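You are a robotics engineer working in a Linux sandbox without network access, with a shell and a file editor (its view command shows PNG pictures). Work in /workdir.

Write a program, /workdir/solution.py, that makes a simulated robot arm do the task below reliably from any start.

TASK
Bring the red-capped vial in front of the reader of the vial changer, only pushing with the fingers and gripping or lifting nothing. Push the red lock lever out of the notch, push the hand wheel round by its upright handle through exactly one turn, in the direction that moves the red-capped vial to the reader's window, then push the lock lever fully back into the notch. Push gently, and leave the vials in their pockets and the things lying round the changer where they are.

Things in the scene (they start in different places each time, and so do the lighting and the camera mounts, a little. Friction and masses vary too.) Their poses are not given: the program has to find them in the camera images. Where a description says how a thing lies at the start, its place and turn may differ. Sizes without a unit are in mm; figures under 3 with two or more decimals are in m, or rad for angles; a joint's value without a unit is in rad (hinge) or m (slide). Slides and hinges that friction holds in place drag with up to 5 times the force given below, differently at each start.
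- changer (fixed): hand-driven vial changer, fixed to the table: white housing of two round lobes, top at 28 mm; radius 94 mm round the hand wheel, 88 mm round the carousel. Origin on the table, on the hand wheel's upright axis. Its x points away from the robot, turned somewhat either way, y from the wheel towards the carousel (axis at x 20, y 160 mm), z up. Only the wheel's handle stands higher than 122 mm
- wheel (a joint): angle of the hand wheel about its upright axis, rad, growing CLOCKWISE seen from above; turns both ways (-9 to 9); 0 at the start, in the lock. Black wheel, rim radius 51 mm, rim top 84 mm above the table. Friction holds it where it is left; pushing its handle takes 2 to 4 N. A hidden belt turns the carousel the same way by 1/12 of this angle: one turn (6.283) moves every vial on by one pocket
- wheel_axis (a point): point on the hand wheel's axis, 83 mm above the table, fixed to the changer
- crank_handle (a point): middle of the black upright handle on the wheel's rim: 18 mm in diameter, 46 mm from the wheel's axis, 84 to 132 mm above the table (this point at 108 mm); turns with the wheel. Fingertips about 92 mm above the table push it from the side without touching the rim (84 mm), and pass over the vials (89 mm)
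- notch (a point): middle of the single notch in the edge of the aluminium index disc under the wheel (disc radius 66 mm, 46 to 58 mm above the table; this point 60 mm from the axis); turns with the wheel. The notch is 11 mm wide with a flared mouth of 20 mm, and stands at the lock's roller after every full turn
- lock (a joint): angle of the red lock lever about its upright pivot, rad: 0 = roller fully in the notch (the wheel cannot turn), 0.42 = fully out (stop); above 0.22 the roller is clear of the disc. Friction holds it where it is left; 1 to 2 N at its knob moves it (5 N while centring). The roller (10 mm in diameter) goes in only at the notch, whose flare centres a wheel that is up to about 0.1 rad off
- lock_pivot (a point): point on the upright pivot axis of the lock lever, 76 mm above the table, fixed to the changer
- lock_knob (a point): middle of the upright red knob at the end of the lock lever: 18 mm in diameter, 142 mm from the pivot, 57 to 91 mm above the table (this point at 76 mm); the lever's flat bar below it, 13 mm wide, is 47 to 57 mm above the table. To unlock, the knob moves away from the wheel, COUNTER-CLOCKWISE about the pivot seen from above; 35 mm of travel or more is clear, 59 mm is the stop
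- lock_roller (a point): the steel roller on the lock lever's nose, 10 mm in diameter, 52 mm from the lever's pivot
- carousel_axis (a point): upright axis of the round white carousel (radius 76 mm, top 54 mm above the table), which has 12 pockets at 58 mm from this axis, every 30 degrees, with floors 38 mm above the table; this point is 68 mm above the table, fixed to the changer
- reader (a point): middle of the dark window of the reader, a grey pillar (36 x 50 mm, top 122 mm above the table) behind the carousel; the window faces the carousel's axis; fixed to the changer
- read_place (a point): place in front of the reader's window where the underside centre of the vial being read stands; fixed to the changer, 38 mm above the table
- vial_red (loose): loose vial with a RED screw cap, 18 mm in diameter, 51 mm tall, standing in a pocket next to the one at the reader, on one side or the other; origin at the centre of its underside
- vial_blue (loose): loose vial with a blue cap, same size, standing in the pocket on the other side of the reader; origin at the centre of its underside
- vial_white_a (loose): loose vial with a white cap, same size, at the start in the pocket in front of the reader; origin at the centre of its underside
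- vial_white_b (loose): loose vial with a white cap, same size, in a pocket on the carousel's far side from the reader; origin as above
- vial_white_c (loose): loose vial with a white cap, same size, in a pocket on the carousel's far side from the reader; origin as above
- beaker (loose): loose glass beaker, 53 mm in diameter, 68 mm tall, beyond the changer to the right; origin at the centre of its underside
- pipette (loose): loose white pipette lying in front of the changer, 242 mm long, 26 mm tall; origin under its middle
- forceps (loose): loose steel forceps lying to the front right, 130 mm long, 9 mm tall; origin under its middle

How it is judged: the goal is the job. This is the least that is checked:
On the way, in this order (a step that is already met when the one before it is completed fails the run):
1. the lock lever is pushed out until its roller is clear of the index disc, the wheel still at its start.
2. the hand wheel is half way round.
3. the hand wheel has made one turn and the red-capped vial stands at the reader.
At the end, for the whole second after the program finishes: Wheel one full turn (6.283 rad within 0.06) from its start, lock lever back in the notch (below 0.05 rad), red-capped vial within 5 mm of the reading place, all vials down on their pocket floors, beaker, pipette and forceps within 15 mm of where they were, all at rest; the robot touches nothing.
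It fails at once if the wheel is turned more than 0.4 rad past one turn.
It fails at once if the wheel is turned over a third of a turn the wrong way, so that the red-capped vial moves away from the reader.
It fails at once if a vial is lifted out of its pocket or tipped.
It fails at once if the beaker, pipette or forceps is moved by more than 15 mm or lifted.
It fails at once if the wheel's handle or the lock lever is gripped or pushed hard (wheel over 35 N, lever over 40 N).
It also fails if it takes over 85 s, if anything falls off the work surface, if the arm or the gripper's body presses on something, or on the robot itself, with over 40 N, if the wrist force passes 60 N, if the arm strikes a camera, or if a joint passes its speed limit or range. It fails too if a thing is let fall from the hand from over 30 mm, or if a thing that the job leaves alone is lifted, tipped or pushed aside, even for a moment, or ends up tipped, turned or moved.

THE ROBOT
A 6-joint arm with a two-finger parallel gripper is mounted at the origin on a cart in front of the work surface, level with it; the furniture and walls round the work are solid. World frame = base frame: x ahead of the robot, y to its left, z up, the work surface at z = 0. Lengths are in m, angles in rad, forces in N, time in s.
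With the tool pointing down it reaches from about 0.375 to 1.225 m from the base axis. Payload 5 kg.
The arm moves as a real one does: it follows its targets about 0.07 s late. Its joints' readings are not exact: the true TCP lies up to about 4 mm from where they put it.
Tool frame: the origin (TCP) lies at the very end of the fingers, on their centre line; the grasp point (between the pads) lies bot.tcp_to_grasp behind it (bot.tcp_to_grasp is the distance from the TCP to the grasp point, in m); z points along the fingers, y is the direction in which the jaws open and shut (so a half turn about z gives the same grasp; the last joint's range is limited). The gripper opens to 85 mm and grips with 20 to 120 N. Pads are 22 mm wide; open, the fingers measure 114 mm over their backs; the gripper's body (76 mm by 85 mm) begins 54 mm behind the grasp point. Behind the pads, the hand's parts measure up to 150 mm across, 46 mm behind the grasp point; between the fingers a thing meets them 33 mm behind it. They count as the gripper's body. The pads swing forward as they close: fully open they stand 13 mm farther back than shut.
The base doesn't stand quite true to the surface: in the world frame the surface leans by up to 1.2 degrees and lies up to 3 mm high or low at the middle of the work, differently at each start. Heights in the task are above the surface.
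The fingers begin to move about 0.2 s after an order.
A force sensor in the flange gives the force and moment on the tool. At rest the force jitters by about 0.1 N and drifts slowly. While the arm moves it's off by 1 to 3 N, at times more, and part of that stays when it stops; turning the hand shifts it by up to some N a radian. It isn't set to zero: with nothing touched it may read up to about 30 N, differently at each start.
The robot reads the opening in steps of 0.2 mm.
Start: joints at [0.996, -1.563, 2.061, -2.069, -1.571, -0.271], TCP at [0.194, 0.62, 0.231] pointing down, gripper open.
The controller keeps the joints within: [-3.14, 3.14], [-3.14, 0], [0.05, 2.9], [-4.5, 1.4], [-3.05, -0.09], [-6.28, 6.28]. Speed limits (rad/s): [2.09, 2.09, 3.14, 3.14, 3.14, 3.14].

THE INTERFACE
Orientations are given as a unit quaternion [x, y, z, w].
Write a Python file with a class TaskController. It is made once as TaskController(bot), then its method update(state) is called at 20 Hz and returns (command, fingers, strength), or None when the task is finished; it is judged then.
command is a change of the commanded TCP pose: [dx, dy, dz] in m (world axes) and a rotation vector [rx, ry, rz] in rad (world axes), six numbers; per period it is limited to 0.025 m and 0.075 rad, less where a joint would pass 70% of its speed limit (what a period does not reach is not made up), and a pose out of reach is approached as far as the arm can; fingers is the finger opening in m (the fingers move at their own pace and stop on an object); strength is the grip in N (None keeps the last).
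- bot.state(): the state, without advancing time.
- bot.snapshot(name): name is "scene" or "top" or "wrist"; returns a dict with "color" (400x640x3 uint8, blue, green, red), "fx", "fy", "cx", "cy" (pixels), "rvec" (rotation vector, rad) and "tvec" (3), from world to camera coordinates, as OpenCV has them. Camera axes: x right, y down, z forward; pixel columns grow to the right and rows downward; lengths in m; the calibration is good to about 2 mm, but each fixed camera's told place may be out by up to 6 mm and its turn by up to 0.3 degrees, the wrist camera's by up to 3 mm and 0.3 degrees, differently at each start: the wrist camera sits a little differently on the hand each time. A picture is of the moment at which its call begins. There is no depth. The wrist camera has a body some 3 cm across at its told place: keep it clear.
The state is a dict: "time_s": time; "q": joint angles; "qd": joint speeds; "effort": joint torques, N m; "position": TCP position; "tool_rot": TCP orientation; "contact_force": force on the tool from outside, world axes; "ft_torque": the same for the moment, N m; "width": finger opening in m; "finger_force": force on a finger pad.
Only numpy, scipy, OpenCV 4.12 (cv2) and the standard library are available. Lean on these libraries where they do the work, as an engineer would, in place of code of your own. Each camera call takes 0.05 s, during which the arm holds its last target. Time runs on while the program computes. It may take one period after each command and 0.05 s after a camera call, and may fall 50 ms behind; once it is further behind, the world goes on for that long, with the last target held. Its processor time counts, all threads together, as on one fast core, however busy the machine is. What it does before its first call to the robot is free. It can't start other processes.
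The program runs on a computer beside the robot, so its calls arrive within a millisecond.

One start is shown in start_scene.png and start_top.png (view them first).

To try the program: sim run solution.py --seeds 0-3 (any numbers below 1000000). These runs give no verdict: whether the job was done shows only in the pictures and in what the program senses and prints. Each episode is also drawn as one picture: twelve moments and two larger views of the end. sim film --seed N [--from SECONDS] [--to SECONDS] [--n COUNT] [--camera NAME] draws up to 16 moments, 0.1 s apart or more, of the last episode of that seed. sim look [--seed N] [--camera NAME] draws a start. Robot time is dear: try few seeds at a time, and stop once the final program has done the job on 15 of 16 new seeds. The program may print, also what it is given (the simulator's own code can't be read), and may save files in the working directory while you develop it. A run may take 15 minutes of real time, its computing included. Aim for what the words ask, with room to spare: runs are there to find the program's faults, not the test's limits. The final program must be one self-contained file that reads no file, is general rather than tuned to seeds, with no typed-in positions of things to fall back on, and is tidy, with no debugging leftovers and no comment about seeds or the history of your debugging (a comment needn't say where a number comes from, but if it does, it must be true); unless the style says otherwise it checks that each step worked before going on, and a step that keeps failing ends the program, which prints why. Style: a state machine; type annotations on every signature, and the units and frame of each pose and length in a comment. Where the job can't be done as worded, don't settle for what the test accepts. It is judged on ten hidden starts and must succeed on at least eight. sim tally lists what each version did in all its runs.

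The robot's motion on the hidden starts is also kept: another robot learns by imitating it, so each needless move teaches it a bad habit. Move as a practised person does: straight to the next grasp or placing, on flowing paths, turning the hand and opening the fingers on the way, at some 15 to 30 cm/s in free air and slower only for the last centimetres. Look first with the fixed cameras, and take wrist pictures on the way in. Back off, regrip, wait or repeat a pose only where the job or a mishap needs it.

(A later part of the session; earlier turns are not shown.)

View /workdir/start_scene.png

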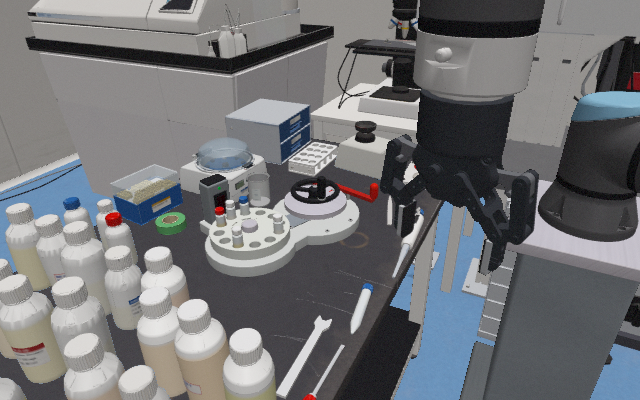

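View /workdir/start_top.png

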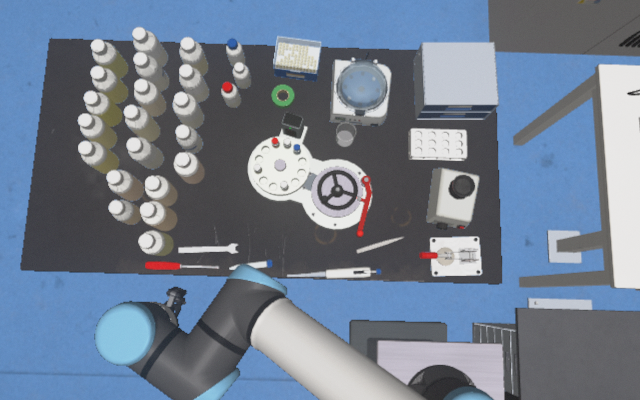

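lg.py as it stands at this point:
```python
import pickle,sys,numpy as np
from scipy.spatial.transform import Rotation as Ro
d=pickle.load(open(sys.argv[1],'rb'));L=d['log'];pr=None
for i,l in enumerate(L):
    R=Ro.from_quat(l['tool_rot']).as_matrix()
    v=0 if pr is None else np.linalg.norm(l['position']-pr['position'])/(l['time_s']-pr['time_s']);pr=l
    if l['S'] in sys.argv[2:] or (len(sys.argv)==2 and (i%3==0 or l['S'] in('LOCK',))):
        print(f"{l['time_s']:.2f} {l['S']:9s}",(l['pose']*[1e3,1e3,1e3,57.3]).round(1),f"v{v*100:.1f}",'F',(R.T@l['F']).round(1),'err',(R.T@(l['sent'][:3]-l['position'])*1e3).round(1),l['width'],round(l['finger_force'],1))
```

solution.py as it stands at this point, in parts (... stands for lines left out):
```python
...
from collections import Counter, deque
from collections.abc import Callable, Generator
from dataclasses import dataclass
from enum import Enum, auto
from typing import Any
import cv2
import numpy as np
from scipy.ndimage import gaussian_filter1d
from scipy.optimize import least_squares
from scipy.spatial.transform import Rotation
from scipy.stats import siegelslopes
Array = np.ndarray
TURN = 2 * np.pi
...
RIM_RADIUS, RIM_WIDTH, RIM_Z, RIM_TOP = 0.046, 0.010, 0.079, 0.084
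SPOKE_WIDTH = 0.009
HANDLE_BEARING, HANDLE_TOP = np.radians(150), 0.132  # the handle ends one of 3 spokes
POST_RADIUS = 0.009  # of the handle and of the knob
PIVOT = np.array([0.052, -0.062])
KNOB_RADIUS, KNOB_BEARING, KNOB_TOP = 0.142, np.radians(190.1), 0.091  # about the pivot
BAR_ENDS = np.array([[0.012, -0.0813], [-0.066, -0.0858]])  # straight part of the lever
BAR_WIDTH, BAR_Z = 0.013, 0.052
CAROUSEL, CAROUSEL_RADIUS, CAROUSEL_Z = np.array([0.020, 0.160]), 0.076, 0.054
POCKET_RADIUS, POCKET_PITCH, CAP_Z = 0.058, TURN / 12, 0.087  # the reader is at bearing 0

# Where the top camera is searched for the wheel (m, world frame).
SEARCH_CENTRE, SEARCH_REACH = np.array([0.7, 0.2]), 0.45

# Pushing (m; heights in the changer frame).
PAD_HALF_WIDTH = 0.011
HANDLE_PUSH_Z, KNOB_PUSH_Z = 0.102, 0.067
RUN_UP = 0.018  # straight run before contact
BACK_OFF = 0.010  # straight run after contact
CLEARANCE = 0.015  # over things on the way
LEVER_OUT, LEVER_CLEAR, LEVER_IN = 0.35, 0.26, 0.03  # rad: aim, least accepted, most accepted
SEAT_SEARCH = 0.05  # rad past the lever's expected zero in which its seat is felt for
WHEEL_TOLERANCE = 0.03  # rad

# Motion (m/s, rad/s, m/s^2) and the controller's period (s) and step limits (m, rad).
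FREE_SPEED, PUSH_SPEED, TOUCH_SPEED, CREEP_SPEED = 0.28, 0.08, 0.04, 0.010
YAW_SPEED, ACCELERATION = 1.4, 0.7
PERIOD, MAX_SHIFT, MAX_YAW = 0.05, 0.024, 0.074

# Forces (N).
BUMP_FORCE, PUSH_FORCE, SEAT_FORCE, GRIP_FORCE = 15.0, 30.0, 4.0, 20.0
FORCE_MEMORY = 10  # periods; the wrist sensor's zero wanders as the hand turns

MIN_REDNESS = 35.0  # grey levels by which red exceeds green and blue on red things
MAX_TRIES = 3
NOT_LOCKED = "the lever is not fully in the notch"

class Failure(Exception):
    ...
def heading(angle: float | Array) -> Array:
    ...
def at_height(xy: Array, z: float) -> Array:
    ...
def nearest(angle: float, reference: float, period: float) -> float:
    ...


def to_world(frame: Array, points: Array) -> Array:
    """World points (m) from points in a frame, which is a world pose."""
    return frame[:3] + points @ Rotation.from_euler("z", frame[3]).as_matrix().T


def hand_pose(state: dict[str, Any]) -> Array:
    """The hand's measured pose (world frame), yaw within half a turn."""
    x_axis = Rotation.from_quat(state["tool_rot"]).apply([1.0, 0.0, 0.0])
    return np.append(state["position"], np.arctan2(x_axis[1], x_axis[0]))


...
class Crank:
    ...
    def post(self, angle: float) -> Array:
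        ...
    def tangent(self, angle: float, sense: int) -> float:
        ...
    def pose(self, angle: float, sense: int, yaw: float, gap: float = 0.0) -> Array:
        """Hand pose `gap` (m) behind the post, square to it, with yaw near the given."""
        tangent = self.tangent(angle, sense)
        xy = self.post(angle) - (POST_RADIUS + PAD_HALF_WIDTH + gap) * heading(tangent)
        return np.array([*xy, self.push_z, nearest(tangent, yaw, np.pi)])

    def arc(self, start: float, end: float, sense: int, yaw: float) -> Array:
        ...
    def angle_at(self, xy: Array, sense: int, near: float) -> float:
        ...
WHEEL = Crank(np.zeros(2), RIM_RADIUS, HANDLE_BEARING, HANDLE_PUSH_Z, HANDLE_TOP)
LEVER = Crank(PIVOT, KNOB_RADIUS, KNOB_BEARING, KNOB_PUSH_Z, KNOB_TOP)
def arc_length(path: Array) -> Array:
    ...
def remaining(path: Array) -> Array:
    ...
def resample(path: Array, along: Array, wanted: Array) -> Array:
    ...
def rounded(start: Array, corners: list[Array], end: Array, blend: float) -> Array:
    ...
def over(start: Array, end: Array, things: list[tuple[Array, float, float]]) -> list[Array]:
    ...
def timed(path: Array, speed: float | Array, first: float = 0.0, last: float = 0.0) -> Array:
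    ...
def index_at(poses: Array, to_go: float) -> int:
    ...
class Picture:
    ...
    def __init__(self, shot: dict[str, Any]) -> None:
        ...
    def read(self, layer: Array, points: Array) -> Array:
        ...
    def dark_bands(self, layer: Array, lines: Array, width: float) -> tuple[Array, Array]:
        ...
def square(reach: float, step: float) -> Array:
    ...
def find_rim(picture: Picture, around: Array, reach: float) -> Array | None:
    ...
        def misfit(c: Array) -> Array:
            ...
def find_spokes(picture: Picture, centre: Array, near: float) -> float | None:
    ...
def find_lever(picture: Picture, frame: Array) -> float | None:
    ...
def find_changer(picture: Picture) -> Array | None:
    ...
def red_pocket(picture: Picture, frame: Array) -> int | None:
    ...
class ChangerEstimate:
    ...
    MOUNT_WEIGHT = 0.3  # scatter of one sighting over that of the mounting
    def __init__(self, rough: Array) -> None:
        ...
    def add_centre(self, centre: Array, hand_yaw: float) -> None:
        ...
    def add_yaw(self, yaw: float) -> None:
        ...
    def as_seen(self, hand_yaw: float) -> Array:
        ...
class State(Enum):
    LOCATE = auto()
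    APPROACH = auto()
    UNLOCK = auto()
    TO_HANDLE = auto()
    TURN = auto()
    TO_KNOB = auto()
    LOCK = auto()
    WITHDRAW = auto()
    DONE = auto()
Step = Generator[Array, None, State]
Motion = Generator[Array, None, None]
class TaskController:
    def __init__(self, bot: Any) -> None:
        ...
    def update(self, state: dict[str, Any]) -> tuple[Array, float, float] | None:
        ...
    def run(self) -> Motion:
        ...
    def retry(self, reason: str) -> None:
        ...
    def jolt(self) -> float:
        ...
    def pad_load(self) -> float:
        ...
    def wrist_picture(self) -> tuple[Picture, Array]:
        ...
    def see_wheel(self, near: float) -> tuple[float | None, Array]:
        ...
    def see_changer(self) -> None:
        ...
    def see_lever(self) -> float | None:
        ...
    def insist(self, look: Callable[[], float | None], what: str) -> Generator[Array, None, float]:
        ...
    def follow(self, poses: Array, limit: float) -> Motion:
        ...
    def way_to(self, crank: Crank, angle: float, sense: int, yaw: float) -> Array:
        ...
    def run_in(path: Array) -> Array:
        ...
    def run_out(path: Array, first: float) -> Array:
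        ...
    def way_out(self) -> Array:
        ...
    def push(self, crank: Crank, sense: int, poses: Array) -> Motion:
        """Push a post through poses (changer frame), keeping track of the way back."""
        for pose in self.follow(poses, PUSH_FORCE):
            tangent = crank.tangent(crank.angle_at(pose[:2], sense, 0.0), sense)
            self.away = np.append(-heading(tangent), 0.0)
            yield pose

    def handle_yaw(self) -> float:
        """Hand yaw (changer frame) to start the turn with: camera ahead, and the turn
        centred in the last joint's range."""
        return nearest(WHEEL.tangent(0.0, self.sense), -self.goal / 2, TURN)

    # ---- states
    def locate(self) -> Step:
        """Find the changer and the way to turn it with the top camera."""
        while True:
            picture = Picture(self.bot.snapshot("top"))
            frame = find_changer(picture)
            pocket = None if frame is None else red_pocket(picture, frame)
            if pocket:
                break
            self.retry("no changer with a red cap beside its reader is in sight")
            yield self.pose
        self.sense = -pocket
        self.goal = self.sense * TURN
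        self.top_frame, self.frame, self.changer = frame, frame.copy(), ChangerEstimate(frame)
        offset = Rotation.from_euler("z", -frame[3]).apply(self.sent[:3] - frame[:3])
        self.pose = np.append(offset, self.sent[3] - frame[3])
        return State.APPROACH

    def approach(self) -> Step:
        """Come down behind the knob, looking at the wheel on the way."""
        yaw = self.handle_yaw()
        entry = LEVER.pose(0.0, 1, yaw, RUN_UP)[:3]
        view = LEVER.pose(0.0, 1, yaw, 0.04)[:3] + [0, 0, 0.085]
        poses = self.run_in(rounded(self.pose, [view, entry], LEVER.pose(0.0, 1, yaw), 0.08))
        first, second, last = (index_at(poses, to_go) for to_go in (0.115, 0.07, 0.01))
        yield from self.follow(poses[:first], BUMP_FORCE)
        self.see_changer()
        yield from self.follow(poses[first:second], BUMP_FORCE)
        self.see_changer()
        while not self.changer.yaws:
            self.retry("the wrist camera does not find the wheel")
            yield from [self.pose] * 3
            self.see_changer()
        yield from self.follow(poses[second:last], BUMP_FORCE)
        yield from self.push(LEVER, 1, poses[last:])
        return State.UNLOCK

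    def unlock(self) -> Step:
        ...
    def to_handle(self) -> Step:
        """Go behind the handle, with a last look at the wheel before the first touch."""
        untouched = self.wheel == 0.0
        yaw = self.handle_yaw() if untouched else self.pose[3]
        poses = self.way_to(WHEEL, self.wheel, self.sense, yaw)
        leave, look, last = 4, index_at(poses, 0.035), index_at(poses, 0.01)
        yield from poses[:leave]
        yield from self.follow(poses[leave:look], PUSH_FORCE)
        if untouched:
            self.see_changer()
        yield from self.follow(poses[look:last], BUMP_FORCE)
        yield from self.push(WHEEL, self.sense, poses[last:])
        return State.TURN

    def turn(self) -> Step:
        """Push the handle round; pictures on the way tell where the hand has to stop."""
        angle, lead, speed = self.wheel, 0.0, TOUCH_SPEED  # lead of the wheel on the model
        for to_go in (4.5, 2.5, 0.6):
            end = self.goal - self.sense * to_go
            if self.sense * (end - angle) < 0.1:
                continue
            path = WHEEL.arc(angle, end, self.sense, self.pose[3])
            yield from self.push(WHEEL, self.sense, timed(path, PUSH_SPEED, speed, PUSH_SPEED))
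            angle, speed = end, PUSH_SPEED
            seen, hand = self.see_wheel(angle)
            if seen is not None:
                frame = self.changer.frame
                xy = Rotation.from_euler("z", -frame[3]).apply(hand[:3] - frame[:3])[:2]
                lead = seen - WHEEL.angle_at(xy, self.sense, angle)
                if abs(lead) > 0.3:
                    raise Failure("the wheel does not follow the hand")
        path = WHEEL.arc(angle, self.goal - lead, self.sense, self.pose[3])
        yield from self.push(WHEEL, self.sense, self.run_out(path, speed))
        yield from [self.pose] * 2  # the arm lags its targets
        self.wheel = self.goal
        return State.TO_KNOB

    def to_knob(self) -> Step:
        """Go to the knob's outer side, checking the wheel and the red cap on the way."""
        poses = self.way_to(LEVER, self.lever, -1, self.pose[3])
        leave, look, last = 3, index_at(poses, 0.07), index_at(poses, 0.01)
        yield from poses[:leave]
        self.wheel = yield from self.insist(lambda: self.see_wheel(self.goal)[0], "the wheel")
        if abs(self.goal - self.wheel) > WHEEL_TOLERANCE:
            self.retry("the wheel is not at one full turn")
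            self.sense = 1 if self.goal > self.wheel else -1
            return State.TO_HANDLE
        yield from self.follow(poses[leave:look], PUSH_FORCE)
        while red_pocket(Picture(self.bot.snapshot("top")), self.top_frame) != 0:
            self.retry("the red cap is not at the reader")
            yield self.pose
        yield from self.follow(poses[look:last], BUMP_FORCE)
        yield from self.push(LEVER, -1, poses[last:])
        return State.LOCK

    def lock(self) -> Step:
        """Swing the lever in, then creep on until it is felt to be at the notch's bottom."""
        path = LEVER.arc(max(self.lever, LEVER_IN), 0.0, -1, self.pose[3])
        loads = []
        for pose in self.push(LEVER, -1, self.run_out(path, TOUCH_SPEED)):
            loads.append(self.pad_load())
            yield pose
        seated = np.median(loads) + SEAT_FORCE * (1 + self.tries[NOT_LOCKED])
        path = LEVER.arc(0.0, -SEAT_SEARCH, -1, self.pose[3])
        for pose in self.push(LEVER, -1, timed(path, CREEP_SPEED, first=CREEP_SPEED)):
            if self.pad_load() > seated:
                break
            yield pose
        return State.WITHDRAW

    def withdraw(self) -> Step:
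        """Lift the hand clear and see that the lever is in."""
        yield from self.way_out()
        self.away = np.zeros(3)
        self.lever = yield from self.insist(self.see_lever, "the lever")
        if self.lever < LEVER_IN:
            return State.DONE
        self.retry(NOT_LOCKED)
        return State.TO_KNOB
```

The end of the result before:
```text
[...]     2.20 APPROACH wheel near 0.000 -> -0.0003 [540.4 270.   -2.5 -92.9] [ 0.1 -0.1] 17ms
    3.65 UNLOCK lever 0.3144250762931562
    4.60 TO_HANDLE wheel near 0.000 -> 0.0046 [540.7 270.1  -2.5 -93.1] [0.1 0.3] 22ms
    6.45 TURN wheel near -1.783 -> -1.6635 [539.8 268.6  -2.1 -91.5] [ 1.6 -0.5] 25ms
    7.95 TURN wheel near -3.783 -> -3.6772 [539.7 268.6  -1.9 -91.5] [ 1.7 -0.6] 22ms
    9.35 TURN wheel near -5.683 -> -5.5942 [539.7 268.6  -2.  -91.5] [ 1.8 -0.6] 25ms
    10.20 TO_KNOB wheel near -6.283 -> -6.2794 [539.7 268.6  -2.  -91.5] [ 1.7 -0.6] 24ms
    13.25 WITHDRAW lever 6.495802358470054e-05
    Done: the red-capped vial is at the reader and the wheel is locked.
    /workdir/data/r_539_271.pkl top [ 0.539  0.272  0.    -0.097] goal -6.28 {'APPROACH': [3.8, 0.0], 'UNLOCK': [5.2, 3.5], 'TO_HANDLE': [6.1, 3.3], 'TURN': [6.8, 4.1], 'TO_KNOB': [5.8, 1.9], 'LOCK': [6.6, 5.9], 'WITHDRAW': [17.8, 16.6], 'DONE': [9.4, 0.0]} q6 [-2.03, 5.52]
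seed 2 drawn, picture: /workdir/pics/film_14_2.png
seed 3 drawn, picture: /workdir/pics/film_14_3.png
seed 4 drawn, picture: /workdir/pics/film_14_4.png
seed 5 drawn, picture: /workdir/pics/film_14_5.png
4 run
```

```bash
cd /workdir; for f in r_558_231 r_501_267 r_490_290 r_539_271; do echo $f; python lg.py data/$f.pkl LOCK WITHDRAW | tail -26 | head -19; done; python lg.py data/r_501_267.pkl TO_HANDLE TO_KNOB;  python - <<'E'
import pickle,cv2,numpy as np
ims=[]
for f in('r_490_290','r_539_271'):
    d=pickle.load(open(f'data/{f}.pkl','rb'));P=[p['color'] for p in d['pics'] if p['name']=='wrist'];ims+=[P[i] for i in(0,1,2,3,6,8)]
cv2.imwrite('pics/W.png',np.vstack([np.hstack(ims[i:i+3]) for i in (0,3,6,9)]))
E
```

View /workdir/pics/W.png

```text
r_558_231
13.15 LOCK      [ -76.7 -125.2   67.   288.2] v7.8 F [ 4.2  2.6 -1.8] err [-9.2  1.   0.1] 0.0 2.3
13.20 LOCK      [ -78.4 -121.7   67.   286.6] v7.8 F [ 5.   4.2 -2. ] err [-9.2  1.   0.1] 0.0 2.3
13.25 LOCK      [ -80.  -118.1   67.   285. ] v7.8 F [ 3.8  3.9 -3.3] err [-9.2  1.   0.1] 0.0 2.3
13.30 LOCK      [ -81.4 -114.5   67.   283.5] v7.8 F [ 4.   3.8 -2.4] err [-9.2  1.   0.1] 0.0 2.3
13.35 LOCK      [ -82.6 -111.5   67.   282.2] v7.8 F [ 0.3  3.8 -2.9] err [-8.6  0.9  0.1] 0.0 2.3
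13.40 LOCK      [ -83.3 -109.4   67.   281.3] v7.7 F [-1.8  3.3 -4.6] err [-7.   0.8  0.1] 0.0 2.3
13.45 LOCK      [ -83.8 -108.1   67.   280.7] v6.8 F [-2.1  2.8 -4.2] err [-5.   0.6  0.1] 0.0 2.2
13.50 LOCK      [ -84.1 -107.2   67.   280.4] v5.1 F [-0.9  1.9 -3. ] err [-3.4  0.4  0.1] 0.0 2.2
13.55 LOCK      [ -84.3 -106.6   67.   280.1] v3.4 F [-1.2  1.7 -1.8] err [-2.3  0.3  0.1] 0.0 2.2
13.60 LOCK      [ -84.4 -106.1   67.   279.9] v2.2 F [-1.2  1.4 -1.1] err [-1.7  0.2  0.1] 0.0 2.2
13.65 LOCK      [ -84.6 -105.6   67.   279.7] v1.5 F [-1.5 -0.6 -1.3] err [-1.4  0.2  0.1] 0.0 2.2
13.70 LOCK      [ -84.7 -105.2   67.   279.5] v1.1 F [ 0.4 -0.   0. ] err [-1.4  0.2  0.1] 0.0 2.2
13.75 LOCK      [ -84.9 -104.7   67.   279.3] v1.0 F [-0.1 -0.6 -0.3] err [-1.4  0.2  0.1] 0.0 2.2
13.80 LOCK      [ -85.  -104.2   67.   279.1] v1.0 F [-0.5 -0.1 -1.4] err [-1.4  0.2  0.1] 0.0 2.2
13.85 LOCK      [ -85.2 -103.7   67.   278.9] v1.0 F [-0.1 -0.  -0. ] err [-1.4  0.2  0.1] 0.0 2.2
13.90 WITHDRAW  [ -85.1 -104.4   67.7  278.9] v0.8 F [ 5.9 -0.4 -0.4] err [-0.3  0.1 -0.6] 0.0 5.1
13.95 WITHDRAW  [ -84.8 -106.4   69.7  278.9] v0.3 F [9.  0.1 2.6] err [ 1.9  0.1 -2.5] 0.0 6.8
14.00 WITHDRAW  [ -84.3 -109.7   73.1  278.9] v1.2 F [ 0.3 -4.1  9.1] err [ 4.8 -0.  -5.4] 0.0 2.3
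14.05 WITHDRAW  [ -83.9 -112.3   78.   278.9] v3.8 F [-6.2 -3.5  4.3] err [ 6.3 -0.2 -8.8] 0.0 0.0
r_501_267
12.10 LOCK      [ -78.1 -122.3   67.  -253.1] v8.0 F [-3.2 -1.   2.7] err [ 9.2 -0.9 -0.1] 0.0 1.6
12.15 LOCK      [ -79.7 -118.7   67.  -254.7] v8.0 F [-3.5 -0.5  3.2] err [ 9.2 -0.9 -0.1] 0.0 1.6
12.20 LOCK      [ -81.2 -115.    67.  -256.3] v8.0 F [-3.1 -1.4  2.8] err [ 9.2 -0.9 -0.1] 0.0 1.6
12.25 LOCK      [ -82.5 -111.7   67.  -257.7] v8.0 F [ 0.  -0.6  0.6] err [ 8.8 -0.8 -0.1] 0.0 1.6
12.30 LOCK      [ -83.3 -109.5   67.  -258.7] v7.9 F [ 1.3 -1.6 -0.3] err [ 7.2 -0.7 -0.1] 0.0 1.6
12.35 LOCK      [ -83.8 -108.1   67.  -259.3] v7.2 F [ 1.5 -0.2  1.3] err [ 5.1 -0.4 -0.1] 0.0 1.6
12.40 LOCK      [ -84.1 -107.2   67.  -259.7] v5.4 F [ 0.3 -0.8 -0.3] err [ 3.4 -0.2 -0.1] 0.0 1.7
12.45 LOCK      [ -84.3 -106.6   67.  -259.9] v3.7 F [-0.3 -0.5  0.4] err [ 2.2 -0.1 -0.1] 0.0 1.6
12.50 LOCK      [ -84.4 -106.1   67.  -260.1] v2.4 F [ 0.7  0.1 -0.4] err [ 1.5  0.  -0.1] 0.0 1.6
12.55 LOCK      [ -84.6 -105.6   67.  -260.3] v1.5 F [ 0.3 -0.2  0.5] err [ 1.3  0.1 -0.1] 0.0 1.6
12.60 LOCK      [ -84.7 -105.2   67.  -260.5] v1.1 F [ 0.4 -0.   0.2] err [ 1.2  0.1 -0.2] 0.0 1.6
12.65 LOCK      [ -84.9 -104.7   67.  -260.7] v1.0 F [-0.1  0.5  0.2] err [ 1.2  0.1 -0.2] 0.0 1.6
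12.70 LOCK      [ -85.  -104.2   67.  -260.9] v1.0 F [ 0.2 -0.5  1.1] err [ 1.2  0.1 -0.2] 0.0 1.6
12.75 LOCK      [ -85.2 -103.7   67.  -261.1] v1.0 F [-1.2  0.3  0.4] err [ 1.2  0.1 -0.2] 0.0 1.6
12.80 LOCK      [ -85.3 -103.3   67.  -261.3] v1.0 F [-3.  -0.8  0. ] err [ 1.2  0.1 -0.2] 0.0 2.7
12.85 WITHDRAW  [ -85.2 -103.9   67.7 -261.3] v0.5 F [-9.8 -1.2  2.3] err [ 0.3  0.1 -0.8] 0.0 6.2
12.90 WITHDRAW  [ -84.9 -105.9   69.7 -261.3] v0.3 F [-12.    0.3   4.4] err [-1.8  0.1 -2.7] 0.0 7.9
12.95 WITHDRAW  [ -84.5 -109.2   73.1 -261.3] v1.2 F [-3.   1.5  4.8] err [-4.7  0.2 -5.6] 0.0 3.3
13.00 WITHDRAW  [ -84.1 -111.8   78.  -261.3] v3.9 F [ 4.7  0.6 -2. ] err [-6.3  0.3 -8.9] 0.0 0.0
r_490_290
13.05 LOCK      [ -78.3 -122.    67.   286.7] v7.9 F [ 2.   0.5 -0.7] err [-9.1  0.9 -0.1] 0.0 0.7
13.10 LOCK      [ -79.9 -118.4   67.   285.2] v7.9 F [1.8 0.6 1.1] err [-9.1  0.9 -0.1] 0.0 0.7
13.15 LOCK      [ -81.4 -114.7   67.   283.6] v7.8 F [ 2.2 -0.6  1.7] err [-9.1  0.9 -0.1] 0.0 0.7
13.20 LOCK      [ -82.6 -111.6   67.   282.2] v7.8 F [-0.9 -1.7  1.3] err [-8.6  0.9 -0.1] 0.0 0.7
13.25 LOCK      [ -83.3 -109.5   67.   281.3] v7.7 F [-1.6 -0.9  0.8] err [-6.9  0.7 -0.1] 0.0 0.6
13.30 LOCK      [ -83.8 -108.1   67.   280.8] v6.9 F [-1.3 -1.5  1. ] err [-4.9  0.5 -0.1] 0.0 0.6
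13.35 LOCK      [ -84.1 -107.2   67.   280.4] v5.2 F [-1.  -0.3  1.7] err [-3.3  0.4 -0.1] -0.0 0.6
13.40 LOCK      [ -84.3 -106.6   67.   280.1] v3.5 F [-0.8 -1.3  1.3] err [-2.2  0.2 -0. ] -0.0 0.6
13.45 LOCK      [ -84.4 -106.1   67.   279.9] v2.3 F [ 0.1 -1.2  0.9] err [-1.5  0.2 -0. ] -0.0 0.6
13.50 LOCK      [ -84.6 -105.6   67.   279.7] v1.5 F [ 0.3 -1.1  1.6] err [-1.3  0.1 -0. ] -0.0 0.6
13.55 LOCK      [ -84.7 -105.2   67.   279.5] v1.1 F [ 0.6 -1.   0.2] err [-1.2  0.1 -0. ] -0.0 0.6
13.60 LOCK      [ -84.9 -104.7   67.   279.3] v1.0 F [-0.4 -0.4 -0.6] err [-1.2  0.1 -0. ] -0.0 0.6
13.65 LOCK      [ -85.  -104.2   67.   279.1] v1.0 F [ 0.5 -0.2 -0.1] err [-1.2  0.1 -0. ] -0.0 0.6
13.70 LOCK      [ -85.2 -103.7   67.   278.9] v1.0 F [ 0.3 -0.1 -0.1] err [-1.2  0.1 -0. ] -0.0 0.6
13.75 LOCK      [ -85.3 -103.3   67.   278.7] v1.0 F [ 1.6 -0.8  0.5] err [-1.2  0.1 -0. ] -0.0 0.9
13.80 WITHDRAW  [ -85.2 -103.9   67.7  278.7] v0.6 F [ 9.6 -1.8 -1.4] err [-0.2  0.1 -0.8] -0.0 5.1
13.85 WITHDRAW  [ -84.9 -105.9   69.7  278.7] v0.2 F [12.6 -1.5 -1.7] err [ 1.9  0.  -2.8] -0.0 6.8
13.90 WITHDRAW  [ -84.5 -109.2   73.1  278.7] v1.3 F [ 1.  -0.2  3.1] err [ 4.8 -0.  -5.6] -0.0 1.4
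13.95 WITHDRAW  [ -84.1 -111.8   78.   278.7] v4.2 F [-2.5  0.2  0. ] err [ 6.2 -0.1 -8.9] 0.0 0.0
r_539_271
11.95 LOCK      [ -76.  -126.7   67.  -251.2] v8.2 F [-4.1 -2.  -2.8] err [ 9.6 -1.   0. ] 0.0 1.8
12.00 LOCK      [ -77.8 -123.    67.  -252.9] v8.2 F [-3.9 -1.8 -2.1] err [ 9.6 -1.   0. ] 0.0 1.8
12.05 LOCK      [ -79.5 -119.3   67.  -254.5] v8.2 F [-4.2 -1.3 -2.3] err [ 9.6 -1.1  0.1] 0.0 1.8
12.10 LOCK      [ -81.1 -115.5   67.  -256.1] v8.2 F [-2.9 -1.7 -2.4] err [ 9.6 -1.1  0.1] 0.0 1.8
12.15 LOCK      [ -82.4 -112.    67.  -257.6] v8.2 F [ 0.2 -1.7 -3.6] err [ 9.2 -1.1  0.1] 0.0 1.8
12.20 LOCK      [ -83.2 -109.7   67.  -258.6] v8.1 F [ 1.3  1.1 -4.5] err [ 7.7 -1.   0.1] 0.0 1.8
12.25 LOCK      [ -83.8 -108.2   67.  -259.3] v7.5 F [ 2.9  1.9 -2.6] err [ 5.5 -0.7  0.1] 0.0 1.8
12.30 LOCK      [ -84.1 -107.2   67.  -259.7] v5.7 F [ 3.4  0.3 -0.9] err [ 3.7 -0.6  0.1] 0.0 1.7
12.35 LOCK      [ -84.3 -106.6   67.  -259.9] v3.9 F [ 3.   0.6 -1.4] err [ 2.4 -0.4  0.1] 0.0 1.7
12.40 LOCK      [ -84.4 -106.1   67.  -260.1] v2.5 F [ 1.1  1.3 -1.9] err [ 1.7 -0.3  0.1] 0.0 1.7
12.45 LOCK      [ -84.6 -105.6   67.  -260.3] v1.6 F [ 1.1  0.6 -0.6] err [ 1.4 -0.3  0.1] 0.0 1.7
12.50 LOCK      [ -84.7 -105.2   67.  -260.5] v1.1 F [ 0.3  0.5 -0.3] err [ 1.3 -0.3  0.1] 0.0 1.7
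12.55 LOCK      [ -84.9 -104.7   67.  -260.7] v1.0 F [-0.2 -0.2  0.4] err [ 1.3 -0.3  0.1] 0.0 1.7
12.60 LOCK      [ -85.  -104.2   67.  -260.9] v1.0 F [0.6 0.4 0.6] err [ 1.3 -0.3  0.1] 0.0 1.7
12.65 LOCK      [ -85.2 -103.7   67.  -261.1] v1.0 F [-2.  -0.6 -0.2] err [ 1.3 -0.3  0.1] 0.0 2.9
12.70 WITHDRAW  [ -85.1 -104.4   67.7 -261.1] v0.5 F [-10.2  -1.5  -1.1] err [ 0.4 -0.3 -0.6] 0.0 6.6
12.75 WITHDRAW  [ -84.8 -106.4   69.7 -261.1] v0.3 F [-14.    0.5   0.5] err [-1.8 -0.2 -2.5] 0.0 8.3
12.80 WITHDRAW  [ -84.3 -109.7   73.1 -261.1] v1.3 F [-3.2  3.9  8.5] err [-4.6 -0.1 -5.4] 0.0 3.1
12.85 WITHDRAW  [ -83.9 -112.3   78.  -261.1] v3.8 F [5.  0.9 4.7] err [-6.2  0.1 -8.8] 0.0 0.0
3.70 TO_HANDLE [ -81.  -115.7   67.8  119.8] v5.9 F [-0.6 -1.4 -1.6] err [-1.6 -0.3 -0.9] -0.0 1.6
3.80 TO_HANDLE [ -81.6 -114.7   70.2  118.8] v1.9 F [-0.2  0.1  0.1] err [ 1.4  0.  -3.1] 0.0 1.5
3.85 TO_HANDLE [ -82.6 -113.    74.1  117.1] v1.4 F [-3.7 -0.1  2. ] err [ 3.   0.1 -6.4] 0.0 0.0
3.90 TO_HANDLE [ -83.9 -110.7   79.6  114.8] v4.1 F [-4.2  0.9  2.2] err [  4.8   0.  -10.1] 0.0 0.0
3.95 TO_HANDLE [ -85.2 -108.4   87.   111.8] v7.5 F [-4.8  1.3  2.9] err [  5.7  -0.1 -14.1] 0.0 0.0
4.00 TO_HANDLE [ -85.8 -107.5   94.2  109. ] v11.0 F [-4.7  1.2  2.9] err [  4.4  -0.2 -16.3] 0.0 0.0
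4.05 TO_HANDLE [ -85.8 -107.1   99.8  106.8] v14.1 F [-4.6  0.6  2.8] err [  2.3   0.1 -15.3] 0.0 0.0
4.10 TO_HANDLE [ -85.4 -105.7  103.4  105.3] v14.5 F [-3.6  1.9  2. ] err [  2.    1.  -11.8] 0.0 0.0
4.15 TO_HANDLE [ -84.7 -103.2  105.4  104. ] v12.4 F [-3.   2.2  2.9] err [ 3.5  2.1 -7.6] 0.0 0.0
4.20 TO_HANDLE [-83.6 -99.3 106.  102.5] v9.2 F [-3.5  2.8  1.6] err [ 5.9  3.4 -3.8] 0.0 0.0
4.25 TO_HANDLE [-82.1 -93.7 105.9 100.2] v7.0 F [-4.1  0.4  0.5] err [ 9.1  4.9 -1.1] 0.0 0.0
4.30 TO_HANDLE [-80.  -86.4 105.6  97.3] v7.6 F [-1.4  0.5 -1.9] err [12.8  6.6  0.3] 0.0 0.0
4.35 TO_HANDLE [-77.5 -77.4 105.3  93.7] v10.5 F [-1.7 -1.2 -0.6] err [16.6  7.9  0.8] 0.0 0.0
4.40 TO_HANDLE [-74.8 -67.4 104.8  89.7] v14.0 F [-1.4 -0.3 -2. ] err [20.1  8.6  1.1] 0.0 0.0
4.45 TO_HANDLE [-72.  -57.3 104.3  85.7] v17.4 F [-0.2 -1.2 -2. ] err [22.2  8.   1.2] 0.0 0.0
4.50 TO_HANDLE [-69.2 -47.2 103.8  81.7] v19.9 F [-0.5  0.6  0.1] err [23.2  6.7  1.2] 0.0 0.0
4.55 TO_HANDLE [-66.4 -37.3 103.3  77.8] v20.8 F [0.2 0.9 0.2] err [23.5  5.1  1.2] 0.0 0.0
4.60 TO_HANDLE [-64.  -28.9 102.9  74.4] v20.9 F [ 0.6  0.  -0.4] err [22.2  3.3  1.1] 0.0 0.0
4.65 TO_HANDLE [-61.9 -21.9 102.6  71.6] v20.4 F [ 0.9 -0.5  0.3] err [19.4  1.8  0.9] 0.0 0.0
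4.75 TO_HANDLE [-60.  -16.1 102.4  69.3] v12.5 F [-1.2  0.9  0.5] err [13.2  0.5  0.6] 0.0 0.0
4.80 TO_HANDLE [-58.4 -11.3 102.2  67.3] v10.5 F [ 0.6 -0.2  2.4] err [13.   0.3  0.5] 0.0 0.0
4.85 TO_HANDLE [-56.8  -7.4 102.1  65.7] v11.9 F [3.  0.1 1.1] err [11.3  0.   0.4] 0.0 0.0
4.90 TO_HANDLE [-55.4  -4.2 102.   64.4] v10.7 F [ 1.7 -0.9  1.2] err [ 9.4 -0.   0.3] 0.0 0.0
4.95 TO_HANDLE [-54.1  -1.7 102.   63.3] v9.1 F [ 1.5 -0.1  1. ] err [7.8 0.2 0.1] 0.0 0.0
5.00 TO_HANDLE [-52.9   0.4 102.   62.3] v7.5 F [0.1 0.9 0.4] err [6.5 0.3 0.1] 0.0 0.0
5.05 TO_HANDLE [-51.8   2.2 102.   61.5] v6.2 F [-1.2  1.1  0.8] err [5.4 0.3 0. ] 0.0 0.0
5.10 TO_HANDLE [-50.8   3.9 102.   60.8] v5.2 F [-1.   0.8  0.5] err [4.8 0.2 0.1] 0.0 0.0
5.15 TO_HANDLE [-49.8   5.7 102.   60. ] v4.4 F [-0.9  0.5  0.6] err [4.6 0.2 0. ] 0.0 0.0
10.10 TO_KNOB   [ -50.2    5.8  102.3 -300.7] v0.5 F [ 2.7  0.3 -0.5] err [-0.6  0.2 -0.6] 0.0 1.2
10.15 TO_KNOB   [ -51.4    3.7  103.3 -300. ] v0.2 F [4.  1.2 0.8] err [-3.   0.2 -1.5] 0.0 0.5
10.20 TO_KNOB   [ -52.9    0.8  104.5 -299. ] v1.4 F [4.1 0.9 0.4] err [-5.7  0.3 -2.3] 0.0 0.0
10.25 TO_KNOB   [ -53.7   -3.7  105.1 -297.7] v4.0 F [4.3 2.6 1.2] err [-8.2  1.7 -2.1] 0.0 0.0
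10.35 TO_KNOB   [ -54.3  -10.1  105.6 -296. ] v4.3 F [5.2 0.6 0.9] err [-9.9  3.9 -1.1] 0.0 0.0
10.40 TO_KNOB   [ -54.6  -18.1  105.9 -293.7] v6.8 F [5.3 0.5 1. ] err [-14.1   6.2  -0.9] 0.0 0.0
10.45 TO_KNOB   [ -54.6  -28.   106.  -291. ] v11.2 F [ 3.8 -0.2  0.5] err [-17.9   8.2  -0.5] 0.0 0.0
10.50 TO_KNOB   [ -54.6  -39.6  106.  -287.7] v15.0 F [ 3.9 -0.3 -2. ] err [-21.7   9.6  -0.2] 0.0 0.0
10.55 TO_KNOB   [ -54.4  -52.9  106.  -284. ] v18.6 F [ 3.8  0.8 -1. ] err [-25.8  10.4  -0.1] 0.0 0.0
10.60 TO_KNOB   [ -54.3  -66.9  106.  -280.1] v22.1 F [ 3.1  0.9 -0.2] err [-29.  10.  -0.] 0.0 0.0
10.65 TO_KNOB   [ -54.2  -80.9  106.  -276.2] v25.4 F [ 2.1 -1.6  0.5] err [-30.8   8.5   0. ] 0.0 0.0
10.70 TO_KNOB   [ -54.1  -94.8  106.  -272.3] v27.3 F [ 0.6 -0.1 -0.1] err [-31.7   6.5   0. ] 0.0 0.0
10.75 TO_KNOB   [ -54.  -108.7  106.  -268.5] v27.9 F [ 1.6 -0.2  0.6] err [-31.9   4.3   0. ] 0.0 0.0
10.80 TO_KNOB   [ -53.9 -121.1  106.  -265. ] v28.0 F [-0.3 -1.  -0.5] err [-30.5   1.9   0.1] 0.0 0.0
10.85 TO_KNOB   [ -53.8 -131.7  106.  -262. ] v27.5 F [-1.4  0.8  0.4] err [-27.5  -0.1   0. ] 0.0 0.0
10.90 TO_KNOB   [ -53.7 -140.6  105.8 -259.6] v25.5 F [-2.2 -0.5  0.1] err [-23.6  -1.5   0.3] 0.0 0.0
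11.00 TO_KNOB   [ -53.6 -148.2  104.6 -257.4] v15.1 F [0.5 1.6 1.3] err [-16.   -2.2   1.4] 0.0 0.0
11.05 TO_KNOB   [ -53.6 -154.6  102.4 -255.5] v12.7 F [-0.3 -0.5 -0.5] err [-15.9  -2.7   3.4] 0.0 0.0
11.10 TO_KNOB   [ -53.5 -159.3   99.2 -253.9] v14.8 F [-0.6 -0.2 -0.7] err [-13.2  -2.8   5.7] 0.0 0.0
11.15 TO_KNOB   [ -53.5 -162.4   95.1 -252.5] v13.7 F [-2.4  0.8 -2.2] err [-9.7 -2.5  8. ] 0.0 0.0
11.20 TO_KNOB   [ -53.5 -164.1   90.1 -251. ] v12.0 F [ 0.1 -0.5 -1.3] err [-6.1 -1.9 10.1] 0.0 0.0
11.25 TO_KNOB   [ -53.5 -164.3   83.7 -249.2] v10.5 F [-0.5 -1.9 -2.2] err [-2.8 -1.1 12.8] 0.0 0.0
11.30 TO_KNOB   [ -53.8 -163.8   77.7 -247.5] v10.5 F [-2.  -0.6 -0.4] err [-0.1 -0.7 14. ] 0.0 0.0
11.35 TO_KNOB   [ -54.4 -162.7   72.8 -246.1] v11.9 F [ 0.  -1.7 -1.9] err [ 1.8 -0.5 12.9] 0.0 0.0
11.40 TO_KNOB   [ -55.4 -160.9   69.3 -245. ] v12.0 F [0.8 1.1 0.6] err [ 3.5 -0.5 10.5] 0.0 0.0
11.45 TO_KNOB   [ -56.8 -158.5   67.4 -244. ] v10.8 F [-1.4 -2.4  0.3] err [ 5.1 -0.5  7.1] 0.0 0.0
11.50 TO_KNOB   [ -58.2 -156.    67.  -243.2] v8.7 F [-1.6 -0.6  1.7] err [ 6.2 -0.4  3.6] 0.0 0.0
11.55 TO_KNOB   [ -59.3 -153.9   67.  -242.6] v7.2 F [-0.3 -0.8  1.1] err [ 6.  -0.2  1.1] 0.0 0.0
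11.60 TO_KNOB   [ -60.3 -152.1   67.  -242. ] v6.0 F [ 0.7 -0.3  0.9] err [ 5.3 -0.1  0. ] 0.0 0.0
11.65 TO_KNOB   [ -61.3 -150.4   67.  -241.4] v5.0 F [-0.6 -0.7  1.2] err [ 4.8 -0.  -0.2] 0.0 0.0
11.70 TO_KNOB   [ -62.3 -148.6   67.  -240.9] v4.3 F [-0.8 -0.1  0.7] err [ 4.6 -0.  -0.1] 0.0 0.0
```

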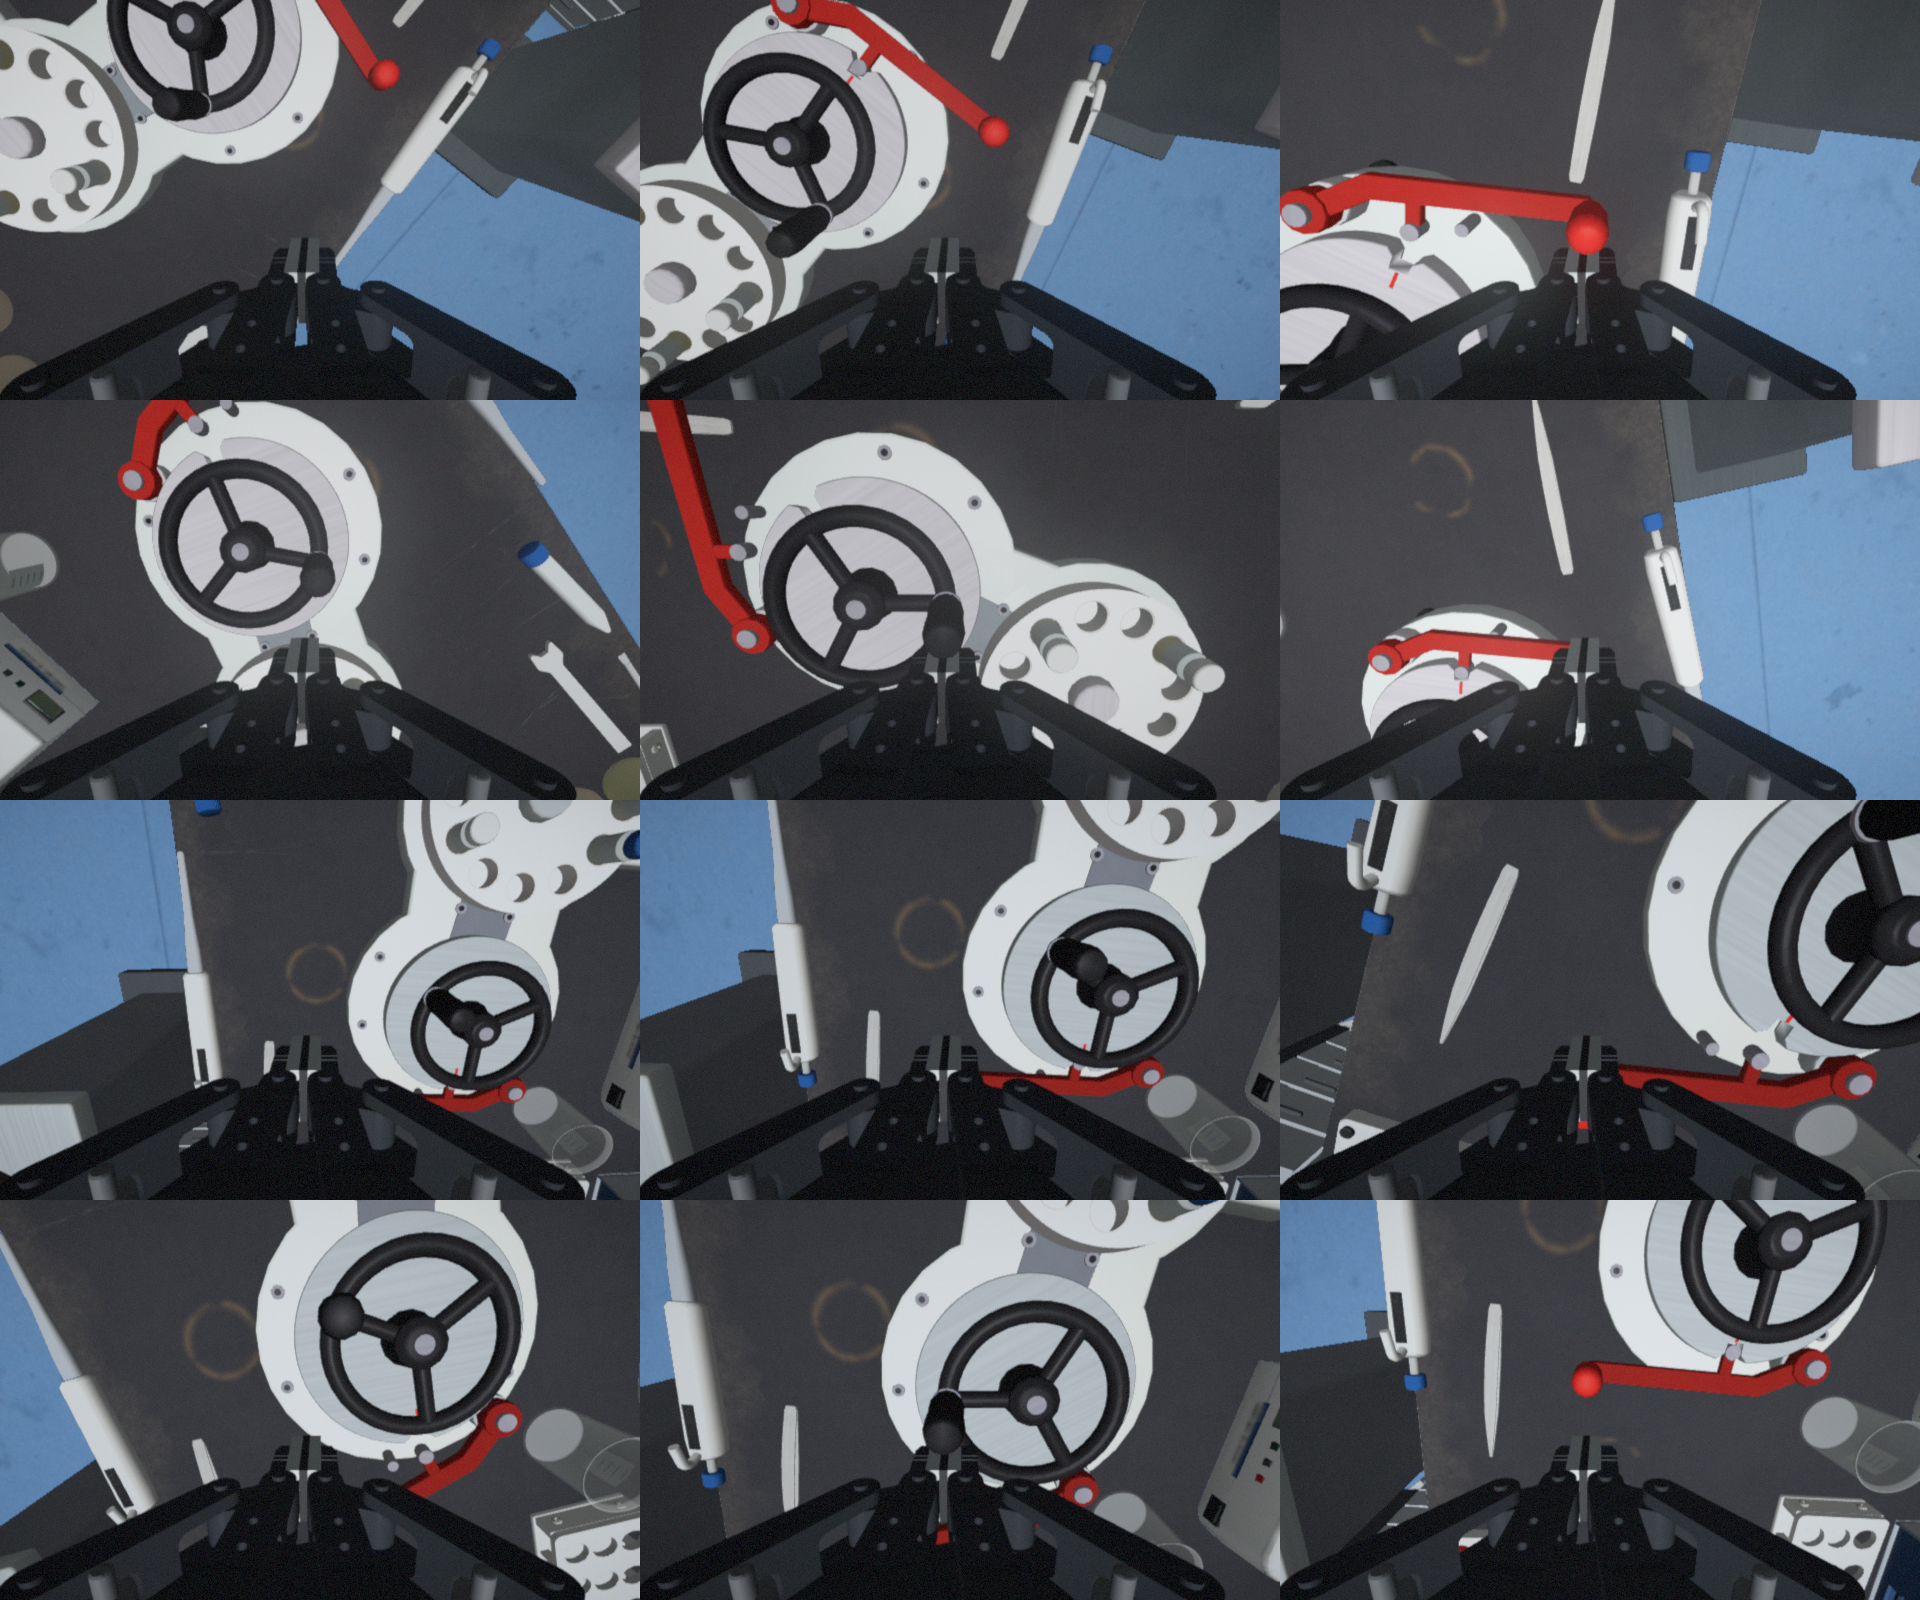

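```bash
cd /workdir; python - <<'E'
s=open('solution.py').read()
def rep(a,b,n=1):
    global s
    assert s.count(a)==n,(a,s.count(a)); s=s.replace(a,b)
rep("PAD_HALF_WIDTH = 0.011","PAD_REACH = 0.010  # from the TCP to a post that rests against the side of the shut pads")
s=s.replace("PAD_HALF_WIDTH","PAD_REACH")
rep("0.28, 0.08, 0.04, 0.010","0.28, 0.08, 0.04, 0.006")
rep("15.0, 30.0, 4.0, 20.0","15.0, 30.0, 3.0, 20.0")
rep("SEAT_SEARCH = 0.05  # rad past the lever's expected zero in which its seat is felt for","SEAT_SEARCH = (0.008, -0.04)  # rad: lever angles between which its seat is felt for")
rep("max(self.lever, LEVER_IN), 0.0, -1","max(self.lever, LEVER_IN), SEAT_SEARCH[0], -1")
rep("LEVER.arc(0.0, -SEAT_SEARCH, -1","LEVER.arc(*SEAT_SEARCH, -1")
rep('''        half = np.sqrt(max((radius + PAD_REACH + 0.8 * BACK_OFF) ** 2 - aside ** 2, 0.0))
        if half > 0 and -half < middle < length + half:
''','''        half = np.sqrt(max((radius + PAD_REACH + BACK_OFF) ** 2 - aside ** 2, 0.0))
        behind = middle < (0.0 if start[2] < top else -half)
        beyond = middle > length + (0.0 if end[2] < top else half)
        if half > 0 and not behind and not beyond:
''')
rep("(4.5, 2.5, 0.6)","(3.6, 0.6)")
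rep('''        first, second, last = (index_at(poses, to_go) for to_go in (0.115, 0.07, 0.01))
''','''        first, second = index_at(poses, 0.10), index_at(poses, 0.065)
''')
rep('''        yield from self.follow(poses[second:last], BUMP_FORCE)
        yield from self.push(LEVER, 1, poses[last:])
''','''        yield from self.touch(LEVER, 1, poses[second:])
''')
rep('''        leave, look, last = 4, index_at(poses, 0.035), index_at(poses, 0.01)
        yield from poses[:leave]
        yield from self.follow(poses[leave:look], PUSH_FORCE)
''','''        look = index_at(poses, 0.035)
        yield from self.follow(poses[:look], PUSH_FORCE)
''')
rep('''        yield from self.follow(poses[look:last], BUMP_FORCE)
        yield from self.push(WHEEL, self.sense, poses[last:])
''','''        yield from self.touch(WHEEL, self.sense, poses[look:])
''')
rep('''        leave, look, last = 3, index_at(poses, 0.07), index_at(poses, 0.01)
        yield from poses[:leave]
''','''        leave, look = 3, index_at(poses, 0.06)
        yield from self.follow(poses[:leave], PUSH_FORCE)
''')
rep('''        yield from self.follow(poses[look:last], BUMP_FORCE)
        yield from self.push(LEVER, -1, poses[last:])
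''','''        yield from self.touch(LEVER, -1, poses[look:])
''')
rep('''        self.retry(NOT_LOCKED)
        return State.TO_KNOB
''','''        self.retry(NOT_LOCKED)
        yield from self.touch(LEVER, -1, self.way_to(LEVER, self.lever, -1, self.pose[3]))
        return State.LOCK
''')
rep('''    def handle_yaw(''','''    def touch(self, crank: Crank, sense: int, poses: Array) -> Motion:
        """Go through poses (changer frame) that end against a post."""
        close = index_at(poses, 0.01)
        yield from self.follow(poses[:close], BUMP_FORCE)
        yield from self.push(crank, sense, poses[close:])

    def handle_yaw(''')
rep('''def hand_pose(''','''def to_frame(frame: Array, point: Array) -> Array:
    """A world point (m) in a frame, which is a world pose."""
    return Rotation.from_euler("z", -frame[3]).apply(point - frame[:3])


def hand_pose(''')
rep('''        offset = Rotation.from_euler("z", -frame[3]).apply(self.sent[:3] - frame[:3])
        self.pose = np.append(offset, self.sent[3] - frame[3])
''','''        self.pose = np.append(to_frame(frame, self.sent[:3]), self.sent[3] - frame[3])
''')
rep('''                frame = self.changer.frame
                xy = Rotation.from_euler("z", -frame[3]).apply(hand[:3] - frame[:3])[:2]
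''','''                xy = to_frame(self.changer.frame, hand[:3])[:2]
''')
open('solution.py','w').write(s)
E
cat > fault.py <<'E'

_Dev=TaskController
class TaskController(_Dev):
    def turn(s):
        first=not s.tries; g=s.goal
        if first: s.goal+=0.12   # overshoots a CCW turn, undershoots a CW one
        r=yield from super().turn(); s.goal=s.wheel=g; return r
    def lock(s):
        if s.tries[NOT_LOCKED]: return (yield from super().lock())
        yield from s.push(LEVER,-1,s.run_out(LEVER.arc(s.lever,.1,-1,s.pose[3]),.04)); return State.WITHDRAW
E
cat solution.py devtail.py fault.py > devf.py; sim run devf.py --seeds 0-1
```

```text
seed 0: ran (17.7 s)
  peaks (forces smoothed over 0.04 s; joint_speed as a share of its limit): {'wrist_N': 14.52, 'joint_speed': 0.63}
  printed:
    2.00 APPROACH wheel near 0.000 -> 0.0076 [518.7 246.7   2.5  18. ] [-0. -0.] 26ms
    2.30 APPROACH wheel near 0.000 -> -0.0018 [518.4 246.9   2.4  25.7] [ 0.  -0.1] 19ms
    3.75 UNLOCK lever 0.36531694723800867
    4.55 TO_HANDLE wheel near 0.000 -> 0.0002 [518.3 248.    2.6  24.8] [-1.   0.1] 25ms
    6.95 TURN wheel near -2.563 -> -2.4863 [517.9 248.6   3.1  24.8] [-1.7 -0.3] 28ms
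    9.15 TURN wheel near -5.563 -> -5.4844 [517.9 248.6   3.1  24.8] [-1.7 -0.3] 23ms
    10.05 TO_KNOB wheel near -6.283 -> -6.1656 [517.9 248.6   3.1  24.8] [-1.7 -0.4] 23ms
    Trying again: the wheel is not at one full turn.
    11.20 TO_KNOB wheel near -6.283 -> -6.298 [517.8 248.6   3.2  24.8] [-1.8 -0.4] 25ms
    13.90 WITHDRAW lever 0.11087209903976886
    Trying again: the lever is not fully in the notch.
    16.35 WITHDRAW lever -0.0024571865146933852
    Done: the red-capped vial is at the reader and the wheel is locked.
    /workdir/data/r_522_251.pkl top [0.523 0.251 0.    0.018] goal -6.28 {'APPROACH': [3.4, 4.1], 'UNLOCK': [6.5, 4.1], 'TO_HANDLE': [8.1, 3.8], 'TURN': [6.1, 5.8], 'TO_KNOB': [7.2, 2.3], 'LOCK': [6.4, 10.1], 'WITHDRAW': [14.4, 15.0], 'DONE': [9.6, 0.0]} q6 [-2.23, 5.37]
seed 1: ran (15.15 s)
  peaks (forces smoothed over 0.04 s; joint_speed as a share of its limit): {'wrist_N': 6.33, 'joint_speed': 0.5}
  printed:
    2.15 APPROACH wheel near 0.000 -> 0.0022 [545.5 241.9  -0.6 245. ] [-0.  0.] 20ms
    2.45 APPROACH wheel near 0.000 -> -0.0018 [545.7 241.9  -0.5 247.2] [-0.2 -0. ] 28ms
    3.90 UNLOCK lever 0.322907883472635
    5.20 TO_HANDLE wheel near 0.000 -> 0.0031 [544.9 238.4  -0.2 246.3] [-1.8  3.2] 28ms
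    7.75 TURN wheel near 2.803 -> 2.7107 [545.6 238.2   0.4 247.4] [-2.2  2.6] 21ms
    9.95 TURN wheel near 5.803 -> 5.7471 [545.5 238.    0.4 247.4] [-2.2  2.8] 25ms
    10.80 TO_KNOB wheel near 6.283 -> 6.3878 [545.5 238.    0.4 247.4] [-2.2  2.8] 26ms
    Trying again: the wheel is not at one full turn.
    12.85 TO_KNOB wheel near 6.283 -> None [545.6 238.1   0.2 247.4] [-2.3  2.8] 25ms
    Trying again: the wheel cannot be seen.
    13.05 TO_KNOB wheel near 6.283 -> None [545.7 238.1   0.  247.4] [-2.4  2.8] 17ms
    Trying again: the wheel cannot be seen.
    13.25 TO_KNOB wheel near 6.283 -> None [545.7 238.1  -0.1 247.4] [-2.4  2.8] 25ms
    Gave up in TO_KNOB: the wheel cannot be seen.
    /workdir/data/r_541_248.pkl top [0.542 0.248 0.    0.245] goal 6.28 {'APPROACH': [4.4, 0.0], 'UNLOCK': [6.8, 4.6], 'TO_HANDLE': [7.5, 4.5], 'TURN': [9.1, 3.4], 'TO_KNOB': [5.3, 2.2]} q6 [-4.47, 2.02]
seed 0 drawn, picture: /workdir/pics/film_16_0.png
seed 1 drawn, picture: /workdir/pics/film_16_1.png
2 run
```

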